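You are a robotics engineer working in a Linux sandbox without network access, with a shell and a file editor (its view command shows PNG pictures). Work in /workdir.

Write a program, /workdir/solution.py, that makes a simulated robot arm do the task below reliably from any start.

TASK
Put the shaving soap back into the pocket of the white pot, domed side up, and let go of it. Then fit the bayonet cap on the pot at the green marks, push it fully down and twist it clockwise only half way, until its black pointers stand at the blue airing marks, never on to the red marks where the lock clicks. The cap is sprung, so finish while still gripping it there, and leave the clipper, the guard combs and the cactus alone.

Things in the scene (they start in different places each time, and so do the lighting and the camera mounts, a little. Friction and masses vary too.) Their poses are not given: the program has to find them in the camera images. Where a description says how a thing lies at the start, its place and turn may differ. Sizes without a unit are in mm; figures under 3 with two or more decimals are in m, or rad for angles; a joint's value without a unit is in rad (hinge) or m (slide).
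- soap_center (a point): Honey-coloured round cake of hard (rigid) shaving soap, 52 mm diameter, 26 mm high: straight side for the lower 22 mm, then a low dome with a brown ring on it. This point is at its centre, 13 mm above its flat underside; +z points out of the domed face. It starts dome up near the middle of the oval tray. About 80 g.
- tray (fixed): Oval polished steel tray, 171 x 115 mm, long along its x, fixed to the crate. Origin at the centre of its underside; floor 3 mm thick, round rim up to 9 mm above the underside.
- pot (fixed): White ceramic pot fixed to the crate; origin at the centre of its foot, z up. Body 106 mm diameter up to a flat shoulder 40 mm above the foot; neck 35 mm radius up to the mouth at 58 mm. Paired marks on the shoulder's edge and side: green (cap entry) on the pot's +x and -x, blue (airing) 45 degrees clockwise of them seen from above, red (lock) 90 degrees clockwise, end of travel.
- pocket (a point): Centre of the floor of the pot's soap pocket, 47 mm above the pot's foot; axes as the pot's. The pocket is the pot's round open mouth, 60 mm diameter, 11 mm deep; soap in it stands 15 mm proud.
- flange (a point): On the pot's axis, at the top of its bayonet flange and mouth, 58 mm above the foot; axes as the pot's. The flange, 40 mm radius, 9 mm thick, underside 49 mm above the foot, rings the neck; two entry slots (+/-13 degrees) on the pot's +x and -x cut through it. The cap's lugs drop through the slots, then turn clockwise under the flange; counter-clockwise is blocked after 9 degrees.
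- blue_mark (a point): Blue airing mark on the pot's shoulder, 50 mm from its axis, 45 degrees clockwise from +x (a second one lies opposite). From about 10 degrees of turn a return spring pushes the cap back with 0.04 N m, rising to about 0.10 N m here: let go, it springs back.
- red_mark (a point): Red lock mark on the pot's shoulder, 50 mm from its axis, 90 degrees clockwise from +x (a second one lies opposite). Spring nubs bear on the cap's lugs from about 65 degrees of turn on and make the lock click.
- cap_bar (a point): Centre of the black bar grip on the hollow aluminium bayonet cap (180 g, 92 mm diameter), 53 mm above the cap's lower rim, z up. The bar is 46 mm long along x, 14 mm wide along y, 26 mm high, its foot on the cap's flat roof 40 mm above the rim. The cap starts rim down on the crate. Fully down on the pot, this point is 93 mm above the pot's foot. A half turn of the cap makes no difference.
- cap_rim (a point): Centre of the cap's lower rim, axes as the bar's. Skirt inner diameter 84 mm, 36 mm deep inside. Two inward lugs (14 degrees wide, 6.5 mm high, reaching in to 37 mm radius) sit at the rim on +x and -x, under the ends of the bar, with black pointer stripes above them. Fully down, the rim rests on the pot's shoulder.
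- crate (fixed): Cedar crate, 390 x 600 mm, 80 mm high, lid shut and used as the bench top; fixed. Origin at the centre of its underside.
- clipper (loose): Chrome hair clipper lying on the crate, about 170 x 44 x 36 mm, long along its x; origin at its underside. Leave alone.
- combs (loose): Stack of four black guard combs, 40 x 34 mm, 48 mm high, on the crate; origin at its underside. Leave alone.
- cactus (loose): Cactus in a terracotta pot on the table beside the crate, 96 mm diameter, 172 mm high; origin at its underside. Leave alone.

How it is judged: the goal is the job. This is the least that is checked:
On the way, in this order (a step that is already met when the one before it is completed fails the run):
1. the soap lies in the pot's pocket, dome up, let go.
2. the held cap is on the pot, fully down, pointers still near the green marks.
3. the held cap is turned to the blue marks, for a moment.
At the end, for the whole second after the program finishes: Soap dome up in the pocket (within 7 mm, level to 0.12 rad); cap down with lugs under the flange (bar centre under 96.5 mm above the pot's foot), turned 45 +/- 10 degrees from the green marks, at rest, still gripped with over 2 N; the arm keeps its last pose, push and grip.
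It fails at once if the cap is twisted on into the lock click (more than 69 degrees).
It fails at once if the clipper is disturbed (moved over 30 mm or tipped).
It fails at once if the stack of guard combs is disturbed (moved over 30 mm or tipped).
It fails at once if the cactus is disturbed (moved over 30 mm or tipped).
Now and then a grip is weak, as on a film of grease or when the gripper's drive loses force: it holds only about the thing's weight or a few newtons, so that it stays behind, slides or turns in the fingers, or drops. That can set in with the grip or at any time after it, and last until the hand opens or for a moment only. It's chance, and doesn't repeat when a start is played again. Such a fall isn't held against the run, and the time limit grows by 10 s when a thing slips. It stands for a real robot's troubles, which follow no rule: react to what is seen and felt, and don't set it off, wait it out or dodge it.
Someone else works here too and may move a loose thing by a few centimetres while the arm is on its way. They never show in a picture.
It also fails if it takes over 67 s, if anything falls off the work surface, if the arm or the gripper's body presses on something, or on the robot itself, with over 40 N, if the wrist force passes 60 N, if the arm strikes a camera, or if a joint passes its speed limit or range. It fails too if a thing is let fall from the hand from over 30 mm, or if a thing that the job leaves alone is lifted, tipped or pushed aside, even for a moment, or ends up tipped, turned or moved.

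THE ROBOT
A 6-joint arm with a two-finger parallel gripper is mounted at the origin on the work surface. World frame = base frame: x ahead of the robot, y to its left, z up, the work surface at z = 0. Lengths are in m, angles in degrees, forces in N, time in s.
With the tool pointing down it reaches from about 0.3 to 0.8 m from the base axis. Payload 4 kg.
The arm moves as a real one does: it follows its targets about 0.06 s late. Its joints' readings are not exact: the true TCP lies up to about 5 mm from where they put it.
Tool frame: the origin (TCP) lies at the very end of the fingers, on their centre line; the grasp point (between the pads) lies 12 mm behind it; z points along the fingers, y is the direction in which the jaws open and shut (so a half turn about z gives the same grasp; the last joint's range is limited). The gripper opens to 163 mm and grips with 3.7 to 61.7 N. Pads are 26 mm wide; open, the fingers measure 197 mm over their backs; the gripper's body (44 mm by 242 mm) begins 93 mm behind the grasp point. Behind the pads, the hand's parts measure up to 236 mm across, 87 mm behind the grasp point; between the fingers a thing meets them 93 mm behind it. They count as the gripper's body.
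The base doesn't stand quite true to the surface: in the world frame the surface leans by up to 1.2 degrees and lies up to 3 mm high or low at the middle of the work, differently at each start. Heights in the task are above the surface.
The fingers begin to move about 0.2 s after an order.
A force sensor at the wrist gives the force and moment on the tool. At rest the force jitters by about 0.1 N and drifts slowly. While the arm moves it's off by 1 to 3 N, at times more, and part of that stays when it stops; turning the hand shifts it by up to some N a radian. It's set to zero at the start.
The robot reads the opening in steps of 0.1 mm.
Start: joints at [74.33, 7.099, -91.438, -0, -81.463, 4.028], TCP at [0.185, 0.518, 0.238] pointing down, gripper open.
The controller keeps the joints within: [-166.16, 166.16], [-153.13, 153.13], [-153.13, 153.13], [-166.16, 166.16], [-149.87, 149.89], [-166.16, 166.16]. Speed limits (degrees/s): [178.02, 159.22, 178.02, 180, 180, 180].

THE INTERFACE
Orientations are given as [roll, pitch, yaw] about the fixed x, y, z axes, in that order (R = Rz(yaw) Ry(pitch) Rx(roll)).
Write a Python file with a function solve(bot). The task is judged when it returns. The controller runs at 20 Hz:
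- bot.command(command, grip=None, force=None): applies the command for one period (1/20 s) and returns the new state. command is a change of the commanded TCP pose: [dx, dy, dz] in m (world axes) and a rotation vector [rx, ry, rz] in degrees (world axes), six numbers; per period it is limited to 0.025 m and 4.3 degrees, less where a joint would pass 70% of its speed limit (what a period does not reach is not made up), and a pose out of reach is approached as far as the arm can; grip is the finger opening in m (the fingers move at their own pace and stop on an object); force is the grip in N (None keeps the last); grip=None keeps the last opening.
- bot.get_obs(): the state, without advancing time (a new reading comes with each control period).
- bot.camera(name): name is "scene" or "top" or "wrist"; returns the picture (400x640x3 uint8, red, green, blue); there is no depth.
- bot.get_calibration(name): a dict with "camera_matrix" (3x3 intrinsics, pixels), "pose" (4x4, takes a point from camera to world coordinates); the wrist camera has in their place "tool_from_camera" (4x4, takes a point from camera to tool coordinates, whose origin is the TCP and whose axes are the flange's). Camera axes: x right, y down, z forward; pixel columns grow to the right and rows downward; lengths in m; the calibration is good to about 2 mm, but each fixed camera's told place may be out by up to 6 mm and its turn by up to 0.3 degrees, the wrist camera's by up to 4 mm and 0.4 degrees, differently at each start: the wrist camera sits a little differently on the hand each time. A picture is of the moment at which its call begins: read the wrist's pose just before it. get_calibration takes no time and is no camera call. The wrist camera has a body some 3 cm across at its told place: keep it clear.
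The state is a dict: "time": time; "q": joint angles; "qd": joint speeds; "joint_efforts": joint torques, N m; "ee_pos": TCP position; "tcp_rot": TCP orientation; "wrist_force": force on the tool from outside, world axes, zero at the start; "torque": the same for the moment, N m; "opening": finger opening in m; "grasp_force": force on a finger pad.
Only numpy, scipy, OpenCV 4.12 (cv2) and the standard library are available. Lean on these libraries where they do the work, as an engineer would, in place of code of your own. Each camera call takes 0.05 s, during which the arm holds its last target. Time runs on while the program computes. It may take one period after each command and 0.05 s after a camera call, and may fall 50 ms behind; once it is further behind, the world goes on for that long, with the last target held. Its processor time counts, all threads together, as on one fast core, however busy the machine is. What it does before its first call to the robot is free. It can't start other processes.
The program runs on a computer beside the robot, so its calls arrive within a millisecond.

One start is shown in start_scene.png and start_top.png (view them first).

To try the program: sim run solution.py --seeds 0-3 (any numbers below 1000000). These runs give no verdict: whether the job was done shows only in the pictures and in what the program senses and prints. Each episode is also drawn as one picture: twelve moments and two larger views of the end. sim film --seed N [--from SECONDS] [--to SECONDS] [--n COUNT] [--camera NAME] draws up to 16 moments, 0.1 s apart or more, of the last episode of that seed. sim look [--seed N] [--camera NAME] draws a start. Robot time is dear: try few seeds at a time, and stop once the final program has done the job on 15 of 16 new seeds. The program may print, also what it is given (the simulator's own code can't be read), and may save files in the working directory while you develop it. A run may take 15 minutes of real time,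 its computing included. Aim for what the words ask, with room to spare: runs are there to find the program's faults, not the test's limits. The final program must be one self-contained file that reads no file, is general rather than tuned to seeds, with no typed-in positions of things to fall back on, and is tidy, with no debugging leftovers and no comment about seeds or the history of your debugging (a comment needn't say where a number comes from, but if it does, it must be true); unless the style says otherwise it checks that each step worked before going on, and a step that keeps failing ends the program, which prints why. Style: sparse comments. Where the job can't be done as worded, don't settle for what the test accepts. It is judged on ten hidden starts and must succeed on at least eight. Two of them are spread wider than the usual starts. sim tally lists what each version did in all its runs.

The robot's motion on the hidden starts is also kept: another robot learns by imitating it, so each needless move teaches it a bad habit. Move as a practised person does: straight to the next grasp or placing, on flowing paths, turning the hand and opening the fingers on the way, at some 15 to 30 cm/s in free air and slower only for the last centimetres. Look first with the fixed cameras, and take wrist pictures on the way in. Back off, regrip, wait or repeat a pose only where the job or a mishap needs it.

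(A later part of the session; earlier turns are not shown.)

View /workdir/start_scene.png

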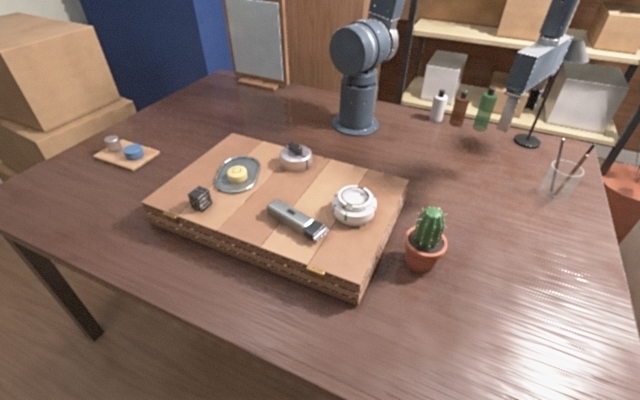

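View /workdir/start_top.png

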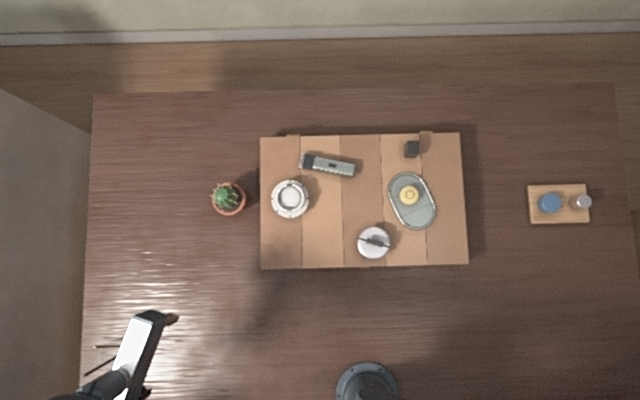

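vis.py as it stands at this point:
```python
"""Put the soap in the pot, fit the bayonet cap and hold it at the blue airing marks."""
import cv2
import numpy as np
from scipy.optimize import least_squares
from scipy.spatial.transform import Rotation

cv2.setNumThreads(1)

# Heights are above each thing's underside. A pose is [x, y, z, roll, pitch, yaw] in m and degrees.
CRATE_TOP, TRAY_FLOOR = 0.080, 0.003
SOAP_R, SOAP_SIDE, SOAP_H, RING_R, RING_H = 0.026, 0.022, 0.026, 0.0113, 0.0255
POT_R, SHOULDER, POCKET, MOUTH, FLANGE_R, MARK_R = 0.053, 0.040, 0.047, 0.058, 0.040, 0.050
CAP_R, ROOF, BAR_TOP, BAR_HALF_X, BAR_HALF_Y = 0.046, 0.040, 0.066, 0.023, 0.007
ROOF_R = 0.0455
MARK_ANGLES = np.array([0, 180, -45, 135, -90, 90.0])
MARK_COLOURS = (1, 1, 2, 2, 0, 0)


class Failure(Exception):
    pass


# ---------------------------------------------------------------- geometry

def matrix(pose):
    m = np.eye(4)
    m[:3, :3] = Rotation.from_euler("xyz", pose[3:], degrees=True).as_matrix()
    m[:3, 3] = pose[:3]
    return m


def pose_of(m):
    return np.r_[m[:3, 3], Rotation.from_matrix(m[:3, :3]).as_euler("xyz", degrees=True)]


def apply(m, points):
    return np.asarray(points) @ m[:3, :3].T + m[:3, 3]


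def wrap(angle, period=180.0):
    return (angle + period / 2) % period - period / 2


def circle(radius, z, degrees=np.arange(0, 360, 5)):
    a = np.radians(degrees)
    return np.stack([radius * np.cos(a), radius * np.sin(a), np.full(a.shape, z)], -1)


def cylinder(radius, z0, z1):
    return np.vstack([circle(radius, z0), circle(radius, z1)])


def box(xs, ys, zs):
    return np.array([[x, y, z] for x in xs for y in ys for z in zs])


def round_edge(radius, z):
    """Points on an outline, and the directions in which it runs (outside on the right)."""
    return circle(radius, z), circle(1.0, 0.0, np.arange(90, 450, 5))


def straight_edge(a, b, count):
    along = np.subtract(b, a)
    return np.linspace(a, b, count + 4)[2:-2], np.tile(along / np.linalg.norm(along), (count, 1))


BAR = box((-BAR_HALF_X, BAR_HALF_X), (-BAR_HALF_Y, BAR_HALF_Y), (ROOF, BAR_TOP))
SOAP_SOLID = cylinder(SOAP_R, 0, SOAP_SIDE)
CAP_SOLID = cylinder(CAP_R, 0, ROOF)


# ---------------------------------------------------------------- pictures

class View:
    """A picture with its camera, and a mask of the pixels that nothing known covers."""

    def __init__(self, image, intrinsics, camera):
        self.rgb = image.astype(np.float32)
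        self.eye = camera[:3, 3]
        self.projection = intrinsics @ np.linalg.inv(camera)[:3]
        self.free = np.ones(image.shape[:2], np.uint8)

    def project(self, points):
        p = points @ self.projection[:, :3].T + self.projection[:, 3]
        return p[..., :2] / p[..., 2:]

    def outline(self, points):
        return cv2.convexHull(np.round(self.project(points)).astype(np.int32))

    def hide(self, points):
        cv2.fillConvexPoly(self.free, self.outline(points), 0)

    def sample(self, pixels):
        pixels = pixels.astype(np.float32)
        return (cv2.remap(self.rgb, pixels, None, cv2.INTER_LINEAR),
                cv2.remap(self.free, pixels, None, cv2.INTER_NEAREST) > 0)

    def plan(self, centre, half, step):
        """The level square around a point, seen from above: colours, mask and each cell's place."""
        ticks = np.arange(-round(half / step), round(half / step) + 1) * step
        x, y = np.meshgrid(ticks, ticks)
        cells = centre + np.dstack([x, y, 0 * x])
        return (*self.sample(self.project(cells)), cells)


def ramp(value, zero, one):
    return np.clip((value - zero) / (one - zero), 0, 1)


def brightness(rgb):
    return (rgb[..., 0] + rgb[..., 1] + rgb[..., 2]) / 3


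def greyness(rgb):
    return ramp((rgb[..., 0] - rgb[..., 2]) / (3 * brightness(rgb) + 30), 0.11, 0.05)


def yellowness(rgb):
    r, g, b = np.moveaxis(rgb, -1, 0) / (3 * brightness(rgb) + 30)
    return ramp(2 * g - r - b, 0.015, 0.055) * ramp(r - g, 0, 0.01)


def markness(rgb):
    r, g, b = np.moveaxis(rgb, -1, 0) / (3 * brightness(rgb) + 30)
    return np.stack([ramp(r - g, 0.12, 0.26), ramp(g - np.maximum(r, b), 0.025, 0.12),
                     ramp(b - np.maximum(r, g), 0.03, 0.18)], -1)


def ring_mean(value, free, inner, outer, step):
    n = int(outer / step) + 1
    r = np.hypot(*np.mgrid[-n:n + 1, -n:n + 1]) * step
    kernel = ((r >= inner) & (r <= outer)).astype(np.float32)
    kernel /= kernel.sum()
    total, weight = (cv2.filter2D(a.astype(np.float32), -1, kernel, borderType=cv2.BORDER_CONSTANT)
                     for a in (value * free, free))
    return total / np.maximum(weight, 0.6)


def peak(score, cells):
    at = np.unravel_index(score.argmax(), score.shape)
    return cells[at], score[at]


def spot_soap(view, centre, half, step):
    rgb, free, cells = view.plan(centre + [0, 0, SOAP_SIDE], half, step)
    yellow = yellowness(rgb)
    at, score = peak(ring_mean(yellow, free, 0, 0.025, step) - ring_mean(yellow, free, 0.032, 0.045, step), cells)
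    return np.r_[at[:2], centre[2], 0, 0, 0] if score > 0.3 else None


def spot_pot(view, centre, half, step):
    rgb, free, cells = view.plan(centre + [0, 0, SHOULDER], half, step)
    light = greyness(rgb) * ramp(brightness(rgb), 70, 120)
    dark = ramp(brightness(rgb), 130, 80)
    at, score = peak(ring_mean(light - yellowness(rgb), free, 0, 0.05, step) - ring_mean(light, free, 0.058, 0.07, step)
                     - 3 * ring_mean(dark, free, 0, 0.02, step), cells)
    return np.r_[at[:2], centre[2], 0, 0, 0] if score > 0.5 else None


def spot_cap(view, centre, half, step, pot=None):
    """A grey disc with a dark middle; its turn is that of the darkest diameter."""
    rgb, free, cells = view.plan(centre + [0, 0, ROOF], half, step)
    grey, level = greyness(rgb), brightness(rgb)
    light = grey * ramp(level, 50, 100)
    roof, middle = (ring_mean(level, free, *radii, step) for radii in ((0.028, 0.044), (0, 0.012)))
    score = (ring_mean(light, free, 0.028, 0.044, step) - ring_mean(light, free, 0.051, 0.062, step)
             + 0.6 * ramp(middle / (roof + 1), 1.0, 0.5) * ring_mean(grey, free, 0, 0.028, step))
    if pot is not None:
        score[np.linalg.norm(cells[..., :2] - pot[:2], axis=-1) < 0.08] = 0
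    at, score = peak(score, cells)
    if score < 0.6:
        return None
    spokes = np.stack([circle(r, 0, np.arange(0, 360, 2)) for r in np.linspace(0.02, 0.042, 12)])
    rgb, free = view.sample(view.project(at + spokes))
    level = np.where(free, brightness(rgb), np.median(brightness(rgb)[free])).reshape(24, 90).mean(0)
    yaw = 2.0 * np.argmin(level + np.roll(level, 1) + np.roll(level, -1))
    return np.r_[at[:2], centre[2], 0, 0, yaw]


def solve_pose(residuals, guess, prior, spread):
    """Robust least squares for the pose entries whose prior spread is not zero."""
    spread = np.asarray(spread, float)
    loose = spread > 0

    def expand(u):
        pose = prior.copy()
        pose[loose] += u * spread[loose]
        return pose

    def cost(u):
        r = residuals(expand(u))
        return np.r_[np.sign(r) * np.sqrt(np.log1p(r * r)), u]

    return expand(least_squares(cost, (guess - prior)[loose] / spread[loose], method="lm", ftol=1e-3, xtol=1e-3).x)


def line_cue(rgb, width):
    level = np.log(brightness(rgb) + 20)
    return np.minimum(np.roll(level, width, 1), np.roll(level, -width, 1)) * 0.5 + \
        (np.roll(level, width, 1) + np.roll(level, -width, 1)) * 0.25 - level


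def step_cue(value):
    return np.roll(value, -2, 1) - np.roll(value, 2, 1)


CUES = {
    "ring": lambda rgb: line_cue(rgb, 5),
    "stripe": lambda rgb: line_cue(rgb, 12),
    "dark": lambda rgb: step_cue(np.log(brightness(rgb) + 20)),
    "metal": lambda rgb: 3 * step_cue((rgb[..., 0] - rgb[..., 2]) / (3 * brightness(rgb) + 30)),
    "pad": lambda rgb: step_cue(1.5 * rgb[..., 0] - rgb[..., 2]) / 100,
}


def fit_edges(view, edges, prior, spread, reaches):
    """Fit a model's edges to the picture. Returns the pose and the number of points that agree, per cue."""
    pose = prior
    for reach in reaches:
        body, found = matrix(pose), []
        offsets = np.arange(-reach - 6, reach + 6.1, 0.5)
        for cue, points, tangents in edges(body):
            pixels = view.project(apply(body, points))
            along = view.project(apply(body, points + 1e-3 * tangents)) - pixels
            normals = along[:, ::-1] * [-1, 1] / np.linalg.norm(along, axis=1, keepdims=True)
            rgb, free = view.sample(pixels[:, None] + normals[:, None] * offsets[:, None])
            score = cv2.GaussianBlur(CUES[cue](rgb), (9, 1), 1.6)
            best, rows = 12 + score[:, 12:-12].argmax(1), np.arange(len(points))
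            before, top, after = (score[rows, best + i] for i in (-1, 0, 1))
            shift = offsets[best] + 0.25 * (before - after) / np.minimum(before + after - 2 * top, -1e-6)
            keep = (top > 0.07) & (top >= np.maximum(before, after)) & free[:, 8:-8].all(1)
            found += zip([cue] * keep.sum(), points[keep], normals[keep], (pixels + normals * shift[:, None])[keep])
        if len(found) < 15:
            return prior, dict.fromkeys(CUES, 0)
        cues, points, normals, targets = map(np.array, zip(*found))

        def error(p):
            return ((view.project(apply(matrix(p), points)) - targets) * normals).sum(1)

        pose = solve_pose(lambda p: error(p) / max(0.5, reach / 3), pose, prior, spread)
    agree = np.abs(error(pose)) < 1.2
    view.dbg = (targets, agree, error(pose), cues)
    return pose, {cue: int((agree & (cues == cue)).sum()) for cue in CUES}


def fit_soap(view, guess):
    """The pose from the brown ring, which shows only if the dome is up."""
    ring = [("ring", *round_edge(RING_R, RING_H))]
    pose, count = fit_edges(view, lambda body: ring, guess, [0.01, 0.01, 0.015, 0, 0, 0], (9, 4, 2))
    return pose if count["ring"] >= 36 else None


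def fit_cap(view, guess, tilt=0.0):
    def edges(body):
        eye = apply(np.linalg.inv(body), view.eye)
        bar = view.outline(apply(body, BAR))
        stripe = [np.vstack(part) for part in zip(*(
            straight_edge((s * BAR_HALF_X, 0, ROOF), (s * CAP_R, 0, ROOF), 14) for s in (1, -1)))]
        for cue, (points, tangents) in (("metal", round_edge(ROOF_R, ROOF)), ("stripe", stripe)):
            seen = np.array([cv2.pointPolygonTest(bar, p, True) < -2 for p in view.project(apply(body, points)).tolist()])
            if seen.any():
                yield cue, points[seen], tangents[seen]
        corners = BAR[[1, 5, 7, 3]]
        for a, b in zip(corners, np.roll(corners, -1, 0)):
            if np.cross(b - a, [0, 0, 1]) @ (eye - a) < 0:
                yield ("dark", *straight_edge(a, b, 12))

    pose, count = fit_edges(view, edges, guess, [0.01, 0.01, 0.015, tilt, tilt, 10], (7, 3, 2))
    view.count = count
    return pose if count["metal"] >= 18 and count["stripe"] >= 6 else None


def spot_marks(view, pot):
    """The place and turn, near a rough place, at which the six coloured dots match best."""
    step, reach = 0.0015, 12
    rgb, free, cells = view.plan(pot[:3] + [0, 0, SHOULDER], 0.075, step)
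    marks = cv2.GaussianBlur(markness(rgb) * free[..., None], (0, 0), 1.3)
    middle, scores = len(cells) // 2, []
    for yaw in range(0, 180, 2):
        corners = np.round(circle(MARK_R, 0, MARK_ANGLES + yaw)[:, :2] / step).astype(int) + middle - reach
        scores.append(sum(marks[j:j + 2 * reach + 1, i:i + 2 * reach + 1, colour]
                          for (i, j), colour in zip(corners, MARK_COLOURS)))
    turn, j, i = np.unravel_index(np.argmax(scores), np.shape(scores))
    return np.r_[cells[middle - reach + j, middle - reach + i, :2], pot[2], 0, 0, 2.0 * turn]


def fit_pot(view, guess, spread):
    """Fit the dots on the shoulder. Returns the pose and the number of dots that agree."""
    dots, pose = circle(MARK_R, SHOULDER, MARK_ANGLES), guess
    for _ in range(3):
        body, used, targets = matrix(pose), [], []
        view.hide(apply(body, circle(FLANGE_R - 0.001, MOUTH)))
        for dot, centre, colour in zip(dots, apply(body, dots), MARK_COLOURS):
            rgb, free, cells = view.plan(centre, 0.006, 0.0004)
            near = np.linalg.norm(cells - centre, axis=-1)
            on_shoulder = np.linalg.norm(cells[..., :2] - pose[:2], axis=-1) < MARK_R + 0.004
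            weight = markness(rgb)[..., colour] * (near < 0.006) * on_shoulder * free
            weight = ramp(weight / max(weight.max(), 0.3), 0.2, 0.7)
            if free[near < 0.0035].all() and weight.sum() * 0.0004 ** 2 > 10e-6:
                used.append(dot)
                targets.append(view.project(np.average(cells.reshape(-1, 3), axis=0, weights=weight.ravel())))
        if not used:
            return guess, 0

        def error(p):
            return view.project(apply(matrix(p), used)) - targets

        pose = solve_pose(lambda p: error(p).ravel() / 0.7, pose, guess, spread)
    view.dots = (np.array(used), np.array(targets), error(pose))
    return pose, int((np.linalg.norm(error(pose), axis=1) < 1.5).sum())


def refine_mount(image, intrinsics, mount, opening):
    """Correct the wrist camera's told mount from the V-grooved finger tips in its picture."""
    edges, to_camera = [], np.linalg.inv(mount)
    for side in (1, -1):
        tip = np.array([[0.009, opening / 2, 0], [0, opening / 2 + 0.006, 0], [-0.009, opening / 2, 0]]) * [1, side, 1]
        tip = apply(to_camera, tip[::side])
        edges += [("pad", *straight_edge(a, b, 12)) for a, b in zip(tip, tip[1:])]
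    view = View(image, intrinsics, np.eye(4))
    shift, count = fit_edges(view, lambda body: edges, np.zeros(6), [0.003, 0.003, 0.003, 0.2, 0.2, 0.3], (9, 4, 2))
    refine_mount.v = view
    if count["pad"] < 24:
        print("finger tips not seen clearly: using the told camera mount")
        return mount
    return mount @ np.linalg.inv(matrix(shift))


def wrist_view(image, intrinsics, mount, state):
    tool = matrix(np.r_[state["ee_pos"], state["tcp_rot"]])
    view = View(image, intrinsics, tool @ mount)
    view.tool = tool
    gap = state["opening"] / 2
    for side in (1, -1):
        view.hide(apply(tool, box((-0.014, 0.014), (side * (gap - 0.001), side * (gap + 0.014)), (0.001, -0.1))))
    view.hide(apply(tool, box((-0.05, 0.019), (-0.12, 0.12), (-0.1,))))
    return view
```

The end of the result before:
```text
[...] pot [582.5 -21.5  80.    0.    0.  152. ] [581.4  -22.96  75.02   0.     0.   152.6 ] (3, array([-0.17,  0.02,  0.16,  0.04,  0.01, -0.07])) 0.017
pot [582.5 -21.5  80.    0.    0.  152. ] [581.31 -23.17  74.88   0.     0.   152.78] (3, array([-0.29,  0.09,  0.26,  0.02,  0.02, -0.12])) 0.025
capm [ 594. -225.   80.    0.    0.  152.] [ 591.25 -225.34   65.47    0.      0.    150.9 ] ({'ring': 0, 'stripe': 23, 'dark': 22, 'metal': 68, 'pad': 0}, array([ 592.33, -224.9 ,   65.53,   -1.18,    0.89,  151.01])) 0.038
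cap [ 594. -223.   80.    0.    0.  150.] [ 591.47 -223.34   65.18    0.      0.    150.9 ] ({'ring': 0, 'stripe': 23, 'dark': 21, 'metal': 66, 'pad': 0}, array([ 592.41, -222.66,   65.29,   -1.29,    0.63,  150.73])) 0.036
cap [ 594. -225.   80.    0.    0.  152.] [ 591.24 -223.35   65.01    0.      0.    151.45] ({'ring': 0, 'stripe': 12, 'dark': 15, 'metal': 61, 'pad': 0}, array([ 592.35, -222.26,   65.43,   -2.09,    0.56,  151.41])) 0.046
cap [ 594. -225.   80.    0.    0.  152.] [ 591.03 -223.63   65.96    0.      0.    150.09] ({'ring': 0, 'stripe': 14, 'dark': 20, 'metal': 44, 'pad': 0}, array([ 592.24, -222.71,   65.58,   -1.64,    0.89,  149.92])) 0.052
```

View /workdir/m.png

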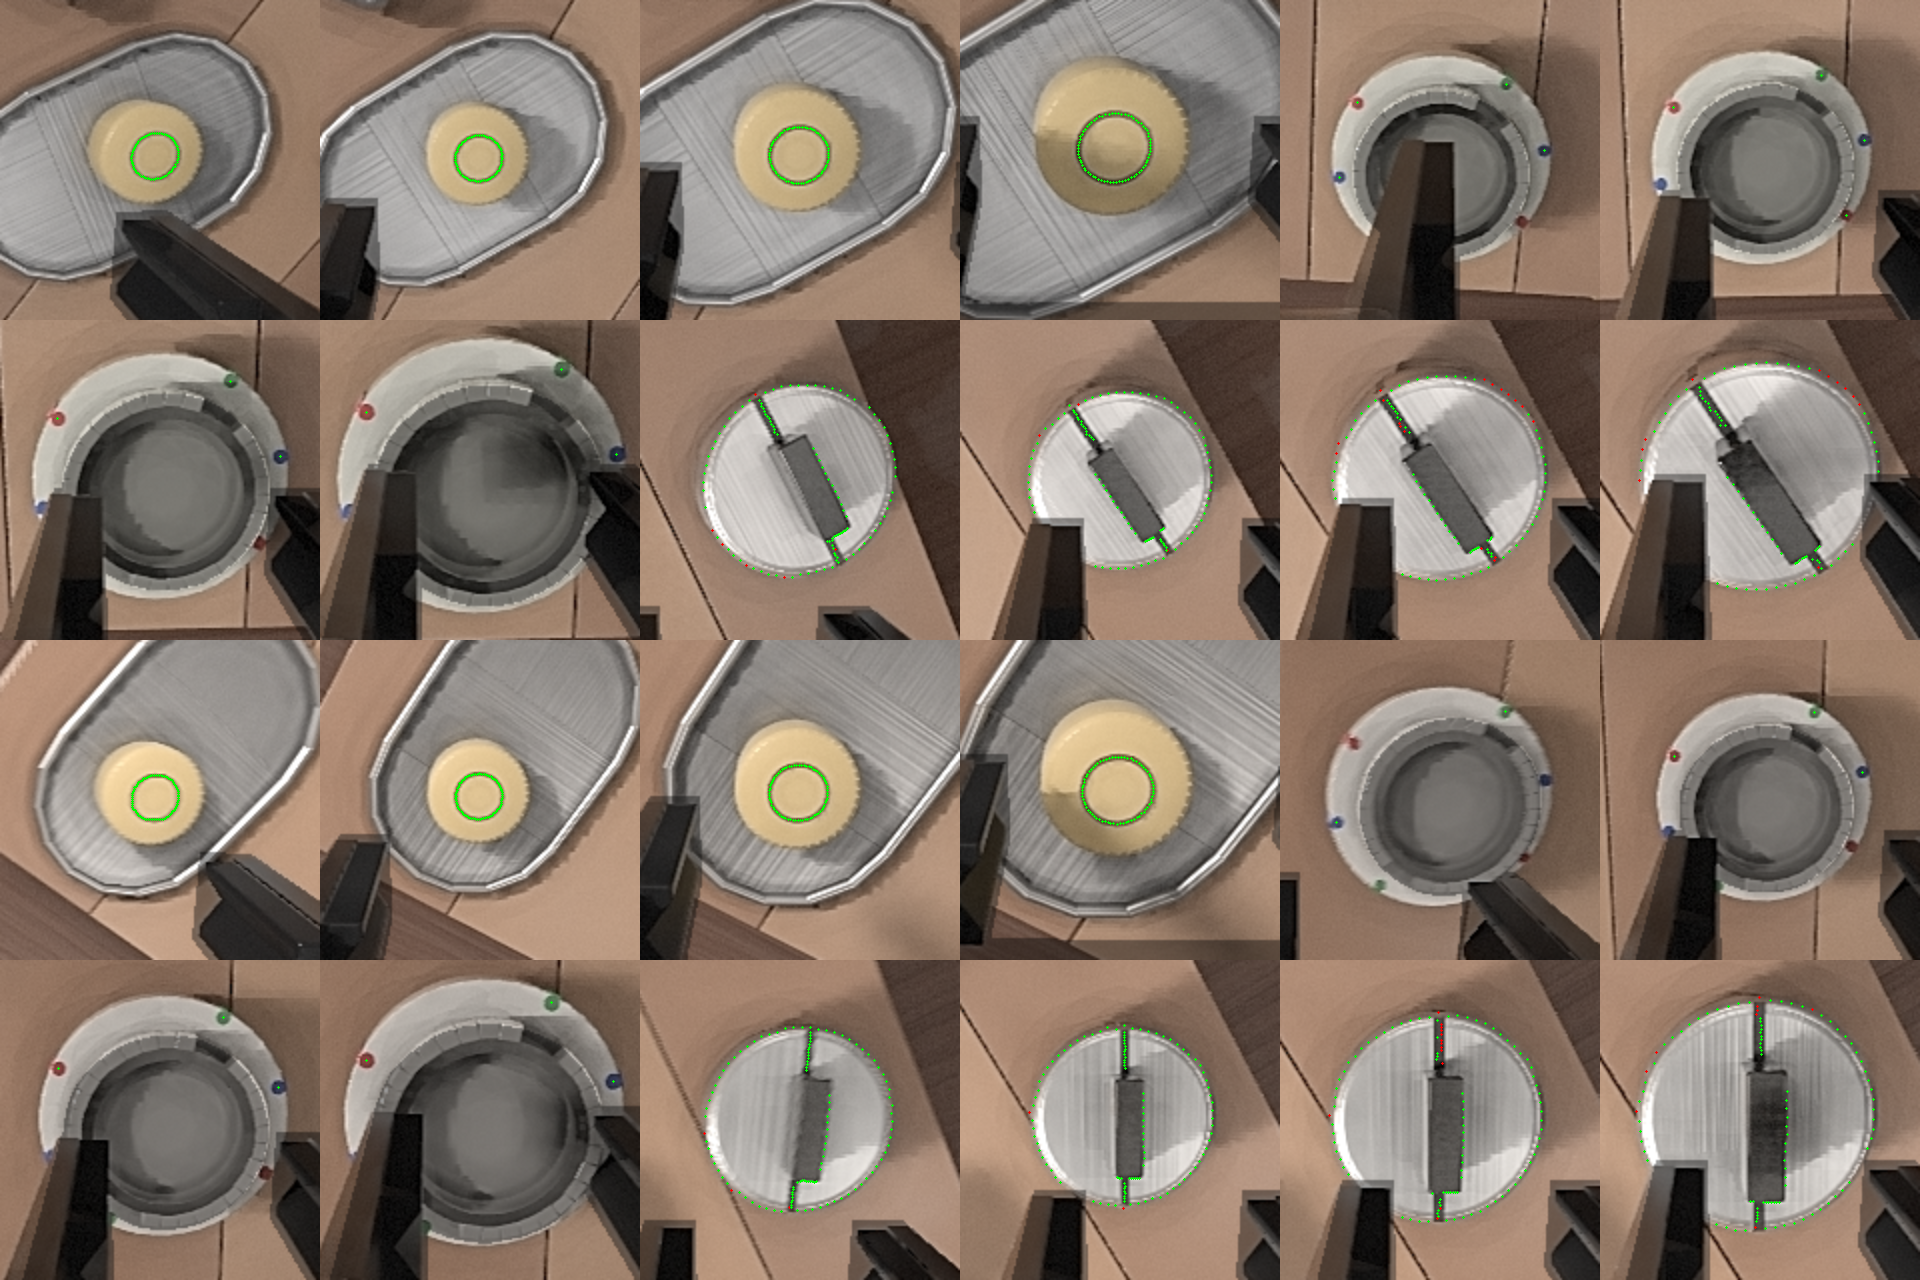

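```bash
cd /workdir; python3 - <<'E'
s=open('vis.py').read()
s=s.replace("0.0113, 0.0255","0.0118, 0.0255").replace("ROOF_R = 0.0455","ROOF_R, STRIPE_HALF = 0.0441, 0.002")
a=s.index("        stripe = [np.vstack");b=s.index("        for cue, (points, tangents) in ((")
s=s[:a]+'''        stripe = [np.vstack(part) for part in zip(*(
            straight_edge((side * x, -side * STRIPE_HALF, ROOF), (side * (x + 0.02), -side * STRIPE_HALF, ROOF), 8)
            for side in (1, -1) for x in (-0.044, 0.024)))]
'''+s[b:]
a=s.index("def line_cue");b=s.index("def fit_edges")
s=s[:a]+'''def valley(value):
    left, right = np.roll(value, 5, 1), np.roll(value, -5, 1)
    return 0.5 * np.minimum(left, right) + 0.25 * (left + right) - value


def rise(value):
    return np.roll(value, -2, 1) - np.roll(value, 2, 1)


CUES = {
    "ring": lambda rgb: valley(np.log(brightness(rgb) + 20)),
    "stripe": lambda rgb: rise(brightness(rgb)) / 100,
    "bar": lambda rgb: rise(brightness(rgb)) / 100,
    "metal": lambda rgb: 3 * rise((rgb[..., 0] - rgb[..., 2]) / (3 * brightness(rgb) + 30)),
    "pad": lambda rgb: rise(1.5 * rgb[..., 0] - rgb[..., 2]) / 100,
}


'''+s[b:]
s=s.replace('("dark", *straight','("bar", *straight')
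open('vis.py','w').write(s)
E
python3 t.py | tail -24
cat > mot.py <<'E'


# ---------------------------------------------------------------- motion

PERIOD, SPEED, TURN_RATE, RAMP = 0.05, 0.27, 65.0, 0.4


class Stroke:
    """A change of pose with a smooth start and stop. Strokes that overlap add up to one flowing path."""

    def __init__(self, change, start, duration):
        self.change, self.start, self.duration = change, start, duration

    def at(self, time):
        ease = min(RAMP, self.duration / 2)

        def run_up(t):
            u = min(max(t, 0.0), ease)
            return u / 2 - ease * np.sin(np.pi * u / ease) / (2 * np.pi) + max(t - ease, 0.0)

        t = min(time - self.start, self.duration)
        return self.change * (run_up(t) - run_up(t - self.duration + ease)) / (self.duration - ease)


def travel_time(distance, turn=0.0):
    return max(distance / SPEED + RAMP * min(1.0, 0.5 + distance / 0.04), abs(turn) / TURN_RATE + RAMP / 2)


class Arm:
    def __init__(self, bot):
        self.bot, self.state = bot, bot.get_obs()
        self.sent = self.pose
        self.base, self.strokes, self.clock = self.sent.copy(), [], 0.0
        self.grip = self.squeeze = None
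        self.forces = [self.state["wrist_force"]]
        calibration = bot.get_calibration("wrist")
        self.intrinsics = calibration["camera_matrix"]
        self.mount = refine_mount(bot.camera("wrist"), self.intrinsics, calibration["tool_from_camera"],
                                  self.state["opening"])

    @property
    def pose(self):
        roll, pitch, yaw = self.state["tcp_rot"]
        azimuth = np.degrees(np.arctan2(self.state["ee_pos"][1], self.state["ee_pos"][0]))
        return np.r_[self.state["ee_pos"], roll % 360, pitch, azimuth + wrap(yaw - azimuth, 360)]

    @property
    def goal(self):
        return self.base + sum(s.change for s in self.strokes)

    @property
    def remaining(self):
        return max([s.start + s.duration - self.clock for s in self.strokes] + [0.0])

    def aim(self, axes, values, duration, delay=0.0):
        change = np.zeros(6)
        change[axes] = values - self.goal[axes]
        self.strokes.append(Stroke(change, self.clock + delay, duration))

    def halt(self):
        self.base, self.strokes = self.sent.copy(), []

    def step(self, periods=1.0):
        self.clock += periods * PERIOD
        change = self.base + sum(s.at(self.clock) for s in self.strokes) - self.sent
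        change /= max(1.0, np.linalg.norm(change[:3]) / 0.024, np.linalg.norm(change[3:]) / 4.2)
        turn = Rotation.from_matrix(matrix(self.sent + change)[:3, :3] @ matrix(self.sent)[:3, :3].T)
        self.state = self.bot.command(np.r_[change[:3], turn.as_rotvec(degrees=True)], self.grip, self.squeeze)
        self.sent = self.sent + change
        self.forces.append(self.state["wrist_force"])
        done = [s for s in self.strokes if s.start + s.duration <= self.clock]
        self.base = self.base + sum(s.change for s in done)
        self.strokes = [s for s in self.strokes if s not in done]

    def look(self):
        """A wrist picture; the step before it leads a little, as the target rests while it is taken."""
        self.step(1.4)
        state = self.bot.get_obs()
        return wrist_view(self.bot.camera("wrist"), self.intrinsics, self.mount, state)

    def steady_force(self):
        return np.mean(self.forces[-5:], axis=0)


# ---------------------------------------------------------------- the job

XY, Z, TURN = [0, 1], [2], [3, 4, 5]
ACROSS = XY + TURN
SOAP_GRIP_H, SOAP_GAP, SOAP_OPEN, SOAP_SQUEEZE = 0.0125, 0.049, 0.080, 25.0
CAP_GRIP_H, CAP_GAP, CAP_OPEN, CAP_SQUEEZE = 0.046, 0.014, 0.050, 45.0
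CARRY = 0.090
AIRING, PRESS = 45.0, 6.0
WRIST_RANGE, TRIES = 150.0, 4


class Slip(Exception):
    pass


def azimuth(point):
    return np.degrees(np.arctan2(point[1], point[0]))


def hand_on(thing, height, yaw):
    """The hand's pose on a thing's axis, leaning as the thing does."""
    body = matrix(thing)
    pose = pose_of(body @ matrix([0, 0, height, 180, 0, yaw - thing[5]]))
    return np.r_[pose[:3], pose[3] % 360, pose[4], yaw + wrap(pose[5] - yaw, 360)]


class Job:
    def __init__(self, bot):
        self.bot, self.arm = bot, Arm(bot)
        self.gap = None
        self.middle = np.array([0.55, 0.0, CRATE_TOP])
        self.top = self.overhead()
        self.pot = spot_pot(self.top, self.middle, 0.42, 0.004)
        if self.pot is None:
            raise Failure("the pot is not in the top picture")
        self.soap = spot_soap(self.top, self.middle + [0, 0, TRAY_FLOOR], 0.42, 0.004)
        self.cap = spot_cap(self.top, self.middle, 0.42, 0.004, self.pot)
        if self.soap is None or self.cap is None:
            raise Failure("the soap or the cap is not in the top picture")
        self.pot_known = False

    def overhead(self):
        calibration = self.bot.get_calibration("top")
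        return View(self.bot.camera("top"), calibration["camera_matrix"], calibration["pose"])

    def step(self):
        self.arm.step()
        if self.gap is not None and self.arm.state["opening"] < self.gap - 0.004:
            raise Slip("it left the fingers")

    def run_until(self, remaining):
        while self.arm.remaining > remaining + 1e-6:
            self.step()

    def wait(self, seconds):
        for _ in range(round(seconds / PERIOD)):
            self.step()

    def head_for(self, hand, cruise, rise_first):
        """Start an arch: up to the cruising height, across, and down to the given pose."""
        arm = self.arm
        here = arm.goal
        climb = travel_time(abs(cruise - here[2]))
        across = travel_time(np.linalg.norm(hand[XY] - here[XY]), hand[5] - here[5])
        delay = rise_first * climb
        if cruise > here[2]:
            arm.aim(Z, cruise, climb)
        arm.aim(ACROSS, hand[ACROSS], across, delay)
        drop = travel_time(abs(arm.goal[2] - hand[2])) + 0.15
        arm.aim(Z, hand[2], drop, max(delay + across - drop + 0.25, 0.0))

    def correct(self, hand):
        """Bend the path to a better goal. Returns how long that takes."""
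        arm = self.arm
        off = hand - arm.goal
        duration = max(travel_time(np.linalg.norm(off[:3]), np.abs(off[TURN]).max()), arm.remaining - 0.1, 0.3)
        arm.aim(ACROSS + Z, hand[ACROSS + Z], duration)
        return duration

    def lower(self, z, limit, slow=0.004):
        """Go down to a height, creeping at the end. Returns True if a touch stopped it."""
        arm = self.arm
        duration = 0.45 + (arm.goal[2] - z - slow) / 0.11
        arm.aim(Z, z + slow, duration)
        if slow:
            arm.aim(Z, z, 0.35 + slow / 0.02, duration - 0.3)
        aim = arm.goal
        zero = arm.steady_force()[2]
        while arm.remaining > 0:
            self.step()
            if arm.state["wrist_force"][2] - zero > limit + 25 * abs(arm.sent[2] - arm.pose[2]) / 0.06:
                arm.halt()
                return True
            if np.abs(arm.sent[XY] - arm.goal[XY]).max() < 2e-4:
                arm.base[XY] += 0.15 * np.clip(aim[XY] - arm.pose[XY], -0.001, 0.001)
        return False

    def close(self, gap, squeeze):
        arm = self.arm
        arm.grip, arm.squeeze = 0.0, squeeze
        for _ in range(40):
            before = arm.state["opening"]
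            arm.step()
            if arm.state["grasp_force"] > 2 and abs(before - arm.state["opening"]) < 3e-4 or before < gap - 0.008:
                break
        log('closed', arm.state['opening'], arm.state['grasp_force'])
        if abs(arm.state["opening"] - gap) > 0.005:
            raise Slip(f"the fingers closed to {arm.state['opening'] * 1000:.0f} mm")
        self.gap = arm.state["opening"]

    def release(self, opening):
        arm = self.arm
        self.gap, arm.grip = None, opening
        start = arm.state["opening"]
        for _ in range(20):
            arm.step()
            if arm.state["opening"] > min(start + 0.005, opening - 0.002):
                break

    def see_pot(self, view):
        if self.pot_known:
            pose, dots = fit_pot(view, self.pot, [0.002, 0.002, 0.001, 0, 0, 0.4])
        else:
            pose, dots = fit_pot(view, spot_marks(view, self.pot), [0.01, 0.01, 0.015, 0, 0, 10])
        log('pot', pose, dots)
        if dots >= (1 if self.pot_known else 3):
            self.pot, self.pot_known = pose, True
            return True
        return False

    def see_soap(self, view):
        rough = spot_soap(view, self.soap[:3], 0.11, 0.002)
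        pose = None if rough is None else fit_soap(view, rough)
        log('soap', pose)
        if pose is not None:
            self.soap = pose
        return pose is not None

    def see_cap(self, view):
        rough = spot_cap(view, self.cap[:3], 0.12, 0.0025, self.pot)
        pose = None if rough is None else fit_cap(view, rough)
        log('cap', pose)
        if pose is not None:
            self.cap = pose
        return pose is not None

    def home_in(self, see, target):
        """Take wrist pictures on the way in, until one from close by agrees with the path."""
        arm = self.arm
        self.run_until(0.65)
        if see(arm.look()):
            self.correct(target())
        for _ in range(4):
            self.run_until(0.2)
            if see(arm.look()):
                off = target() - arm.goal
                self.correct(target())
                if np.linalg.norm(off[XY]) < 0.005 and abs(off[5]) < 6:
                    return
        raise Slip("no clear sight of it")

    def cap_turns(self):
        """The hand's turn for taking the cap and for fitting it, with the least turning in all."""
        now = self.arm.sent[5]
        options = []
        for take in wrap(self.cap[5]) + np.array([-180, 0, 180]):
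            for fit in wrap(self.pot[5]) + np.array([-180, 0, 180]):
                reach = max(abs(take - azimuth(self.cap)), *(abs(fit - t - azimuth(self.pot)) for t in (0, AIRING)))
                options.append((reach > WRIST_RANGE, abs(take - now) + abs(fit - take), take, fit))
        return min(options)[2:]

    def place_soap(self):
        arm = self.arm
        start = arm.sent[5]
        later = azimuth(self.cap) + wrap(self.cap[5] - azimuth(self.cap) - 20) + 20
        yaw = (start + later) / 2

        def above_soap():
            return hand_on(self.soap, 0.048, yaw)

        arm.grip = SOAP_OPEN
        self.head_for(above_soap(), arm.sent[2], 0)
        self.home_in(self.see_soap, above_soap)
        if self.lower(self.soap[2] + SOAP_GRIP_H, 6.0, 0):
            raise Slip("a finger landed on something")
        log('at soap', arm.pose - hand_on(self.soap, SOAP_GRIP_H, yaw))
        self.close(SOAP_GAP, SOAP_SQUEEZE)
        held = np.linalg.inv(matrix(arm.pose)) @ matrix(np.r_[arm.pose[XY], self.soap[2:]])
        height = held[2, 3]
        yaw = (yaw + later) / 2

        def above_pot():
            return hand_on(self.pot, MOUTH + 0.018 + height, yaw)

        def see(view):
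            view.hide(apply(view.tool @ held, SOAP_SOLID))
            log('soap in hand', pose_of(np.linalg.inv(view.tool) @ matrix(fit_soap(view, pose_of(view.tool @ held)))) if 0 else '')
            return self.see_pot(view)

        self.head_for(above_pot(), CRATE_TOP + CARRY + height, 0.5)
        self.home_in(see, above_pot)
        touched = self.lower(self.pot[2] + POCKET + height - 0.003, 2.5, 0.005)
        log('soap down', touched, arm.pose - hand_on(self.pot, POCKET + height, yaw))
        self.release(0.066)

    def fit(self):
        arm = self.arm
        yaw, fit = self.cap_turns()

        def above_cap():
            return hand_on(self.cap, BAR_TOP + 0.016, yaw + wrap(self.cap[5] - yaw))

        self.head_for(above_cap(), CRATE_TOP + CARRY + 0.01, 0.6)
        self.wait(0.3)
        view = arm.look()
        log('seated', fit_soap(view, self.pot + [0, 0, POCKET, 0, 0, 0]) - self.pot)
        self.see_pot(view)
        arm.grip = CAP_OPEN
        self.home_in(self.see_cap, above_cap)
        if self.lower(self.cap[2] + CAP_GRIP_H, 6.0, 0):
            raise Slip("a finger landed on something")
        self.close(CAP_GAP, CAP_SQUEEZE)
        view = arm.look()
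        cap = fit_cap(view, self.cap)
        log('gripped', cap, pose_of(np.linalg.inv(view.tool) @ matrix(cap)))
        held = np.linalg.inv(view.tool) @ matrix(cap)
        height = held[2, 3]

        def above_pot():
            pose = hand_on(self.pot, SOAP_H + POCKET + 0.008 + height, fit + wrap(self.pot[5] - fit))
            pose[XY] -= (matrix(pose)[:3, :3] @ held[:3, 3])[XY]
            return pose

        def see(view):
            view.hide(apply(view.tool @ held, CAP_SOLID))
            return self.see_pot(view)

        self.head_for(above_pot(), CRATE_TOP + CARRY + height, 0.6)
        self.home_in(see, above_pot)
        aim = arm.goal
        touched = self.lower(self.pot[2] + SHOULDER + height - 0.005, 4, 0.008)
        log('cap down', touched, arm.pose - aim, arm.pose[2] - self.pot[2] - SHOULDER - height)
        if arm.pose[2] - self.pot[2] - SHOULDER - height > 0.006:
            raise Failure('blocked')
        arm.look()
        arm.aim([5], arm.goal[5] - AIRING, 1.3)
        self.run_until(0)
        self.wait(0.3)
        arm.look()


def solve(bot):
    job = Job(bot)
    job.place_soap()
    job.fit()
E
cat > dev_tail.py <<'E'

import pickle, traceback
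np.set_printoptions(precision=2,suppress=True,linewidth=170)
_B=[None]
def log(tag,*a):
    print(f"{_B[0].get_obs()['time']:.2f}",tag,*[x*np.array([1e3,1e3,1e3,1,1,1]) if isinstance(x,np.ndarray) and x.shape==(6,) else x for x in a])
class Rec:
    def __init__(s,b): s.b=b;s.S=[];s.I=[]
    def __getattr__(s,n): return getattr(s.b,n)
    def command(s,c,grip=None,force=None):
        o=s.b.command(c,grip,force);s.S.append((np.array(c),grip,o));return o
    def camera(s,n):
        o=s.b.get_obs();im=s.b.camera(n);s.I.append((n,o,im));return im
_solve=solve
def solve(bot):
    r=Rec(bot);_B[0]=bot
    try:_solve(r)
    except Exception: print(traceback.format_exc())
    cal={n:bot.get_calibration(n) for n in('top','wrist','scene')}
    k=hash(float(cal['top']['pose'][0,3]))%100000;print('key',k)
    pickle.dump((r.S,r.I,cal),open(f'/workdir/d2/{k}.pkl','wb'))
E
mkdir -p d2; cat vis.py mot.py dev_tail.py > dev.py; sim run dev.py --seeds 0-1
```

```text
soapm [640. -48.  80.   0.   0.   0.] [640.98 -49.84  81.58   0.     0.     0.  ]  0.009
soap [642. -50.  80.   0.   0.   0.] [641.2  -50.28  83.04   0.     0.     0.  ]  0.009
soap [642. -50.  80.   0.   0.   0.] [641.58 -50.62  83.53   0.     0.     0.  ]  0.009
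soap [642. -52.  80.   0.   0.   0.] [641.66 -51.    83.17   0.     0.     0.  ]  0.009
potm [464.  110.5  80.    0.    0.  148. ] [463.74 110.94  81.59   0.     0.   147.49] (4, array([-0.14, -0.14,  0.11, -0.14,  0.1 ,  0.2 , -0.07,  0.08])) 0.013
pot [464.  110.5  80.    0.    0.  148. ] [463.69 111.05  80.39   0.     0.   147.31] (4, array([-0.07, -0.09,  0.01,  0.16,  0.02, -0.01,  0.04, -0.06])) 0.013
pot [464.  110.5  80.    0.    0.  148. ] [463.71 110.79  80.52   0.     0.   147.27] (3, array([-0.03, -0.33, -0.06,  0.22,  0.09,  0.07])) 0.013
pot [464.  110.5  80.    0.    0.  148. ] [463.69 110.4   80.16   0.     0.   147.37] (3, array([-0.14, -0.06,  0.08,  0.09,  0.05, -0.03])) 0.015
capm [ 572. -241.   80.    0.    0.    6.] [ 571.35 -240.38   75.78    0.      0.      4.04] ({'ring': 0, 'stripe': 25, 'bar': 24, 'metal': 58, 'pad': 0}, array([ 571.54, -240.02,   75.89,    0.38,   -0.27,    4.05])) 0.03
cap [ 572. -241.   80.    0.    0.    4.] [ 572.75 -240.49   79.69    0.      0.      3.94] ({'ring': 0, 'stripe': 24, 'bar': 9, 'metal': 56, 'pad': 0}, array([ 572.49, -238.93,   79.67,    2.25,    0.23,    3.98])) 0.03
cap [ 572. -241.   80.    0.    0.    4.] [ 571.27 -240.86   76.      0.      0.      4.08] ({'ring': 0, 'stripe': 22, 'bar': 10, 'metal': 48, 'pad': 0}, array([ 571.02, -239.06,   76.57,    2.6 ,    0.35,    4.02])) 0.041
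cap [ 572. -241.   80.    0.    0.    4.] [ 570.83 -241.65   75.08    0.      0.      4.9 ] ({'ring': 0, 'stripe': 16, 'bar': 20, 'metal': 35, 'pad': 0}, array([ 570.63, -239.63,   75.7 ,    2.17,    0.42,    4.16])) 0.048
soapm [449. 206.  80.   0.   0.   0.] [449.02 205.06  81.44   0.     0.     0.  ]  0.013
soap [449. 206.  80.   0.   0.   0.] [448.48 206.06  83.08   0.     0.     0.  ]  0.013
soap [449. 206.  80.   0.   0.   0.] [448.55 205.97  82.94   0.     0.     0.  ]  0.014
soap [449. 206.  80.   0.   0.   0.] [448.6  205.93  82.9    0.     0.     0.  ]  0.013
potm [582.5 -23.   80.    0.    0.  152. ] [582.13 -23.52  76.9    0.     0.   152.54] (2, array([ 0.02, -0.01, -0.02,  0.01])) 0.021
pot [582.5 -21.5  80.    0.    0.  152. ] [581.4  -22.9   75.31   0.     0.   152.72] (3, array([-0.15,  0.03,  0.15,  0.03, -0.01, -0.06])) 0.02
pot [582.5 -21.5  80.    0.    0.  152. ] [581.4  -22.96  75.02   0.     0.   152.6 ] (3, array([-0.17,  0.02,  0.16,  0.04,  0.01, -0.07])) 0.02
pot [582.5 -21.5  80.    0.    0.  152. ] [581.31 -23.17  74.88   0.     0.   152.78] (3, array([-0.29,  0.09,  0.26,  0.02,  0.02, -0.12])) 0.02
capm [ 594. -225.   80.    0.    0.  152.] [ 593.08 -224.76   72.94    0.      0.    151.09] ({'ring': 0, 'stripe': 28, 'bar': 22, 'metal': 60, 'pad': 0}, array([ 593.07, -224.03,   73.44,   -0.72,   -0.58,  150.99])) 0.045
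cap [ 594. -223.   80.    0.    0.  150.] [ 593.31 -223.74   73.21    0.      0.    150.99] ({'ring': 0, 'stripe': 26, 'bar': 21, 'metal': 66, 'pad': 0}, array([ 592.96, -222.69,   73.49,   -0.86,   -1.17,  150.73])) 0.046
cap [ 594. -225.   80.    0.    0.  152.] [ 593.04 -223.96   71.86    0.      0.    150.97] ({'ring': 0, 'stripe': 24, 'bar': 20, 'metal': 61, 'pad': 0}, array([ 593.11, -222.56,   72.39,   -1.5 ,   -0.92,  150.74])) 0.029
cap [ 594. -225.   80.    0.    0.  152.] [ 592.84 -223.96   71.1     0.      0.    150.97] ({'ring': 0, 'stripe': 22, 'bar': 19, 'metal': 52, 'pad': 0}, array([ 592.84, -222.86,   71.62,   -1.03,   -0.82,  150.6 ])) 0.031
seed 0: ran (17.7 s)
  peaks (forces smoothed over 0.04 s; joint_speed as a share of its limit): {'wrist_N': 30.13, 'joint_speed': 0.38}
  printed:
    2.95 soap [641.11 -50.    82.98   0.     0.     0.  ]
    3.40 soap [641.53 -50.88  83.2    0.     0.     0.  ]
    4.20 at soap [-0.83  0.73 -0.34  0.08  0.01  0.02]
    4.65 closed 0.051088 24.997927844524384
    6.00 soap in hand 
    6.00 pot [463.76 110.59  82.63   0.     0.   147.27] 2
    6.50 soap in hand 
    6.50 pot [463.58 110.7   80.71   0.     0.   147.28] 3
    6.70 soap in hand 
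    6.70 pot [463.62 110.69  80.7    0.     0.   147.3 ] 3
    7.35 soap down True [-1.12  0.21  1.43  0.03  0.04  0.07]
    8.05 seated [-1.18  0.26 48.88  0.    0.    0.  ]
    8.05 pot [463.71 110.62  80.76   0.     0.   147.31] 3
    9.50 cap [ 571.41 -239.87   76.5     0.      0.      3.01]
    10.00 cap [ 571.05 -241.02   75.37    0.      0.      4.19]
    11.30 closed 0.013764 44.8232102394104
    11.40 gripped [ 571.29 -240.68   78.86    0.      0.      3.66] [  0.56  -0.6   42.53 179.99  -0.     0.56]
    13.35 pot [463.84 111.34  80.82   0.     0.   147.32] 1
    13.80 pot [463.93 110.62  80.82   0.     0.   147.3 ] 1
    14.60 cap down True [ -0.     0.26 -38.95  -0.07  -0.05   0.11] 0.0020515880573517067
    key 6400
seed 1: ran (16.8 s)
  peaks (forces smoothed over 0.04 s; joint_speed as a share of its limit): {'wrist_N': 29.89, 'joint_speed': 0.28}
  printed:
    2.45 soap [524.16  19.44  83.01   0.     0.     0.  ]
    2.90 soap [524.26  18.66  82.99   0.     0.     0.  ]
    3.70 at soap [-0.72 -0.14 -0.27  0.12 -0.03  0.  ]
    4.15 closed 0.051212 24.998459815979004
    5.15 soap in hand 
    5.15 pot [ 561.99 -138.13   80.19    0.      0.     14.11] 1
    5.65 soap in hand 
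    5.65 pot [ 555.08 -125.63   77.16    0.      0.     31.68] 3
    5.90 soap in hand 
    5.90 pot [ 555.09 -125.58   77.27    0.      0.     31.66] 2
    6.55 soap down True [-1.04  0.08  1.96  0.14 -0.06  0.01]
    7.25 seated [-0.41  0.24 49.12  0.    0.    0.  ]
    7.25 pot [ 555.11 -125.77   77.5     0.      0.     31.79] 3
    8.70 cap [578.47 231.08  75.55   0.     0.    71.74]
    9.15 cap [579.19 230.54  74.51   0.     0.    71.76]
    10.45 closed 0.013888000000000001 44.792490005493164
    10.55 gripped [579.69 230.68  78.49   0.     0.    72.69] [  0.33   0.64  41.91 179.91  -0.04  -0.92]
    12.45 pot [ 555.11 -125.77   77.5     0.      0.     31.79] 0
    12.90 pot [ 554.81 -125.57   77.5     0.      0.     31.8 ] 1
    13.70 cap down True [ -0.24   0.47 -39.18   0.06  -0.01  -0.03] 0.00182095377072463
    key 97952
seed 0 drawn, picture: /workdir/pics/film_26_0.png
seed 1 drawn, picture: /workdir/pics/film_26_1.png
2 run
```

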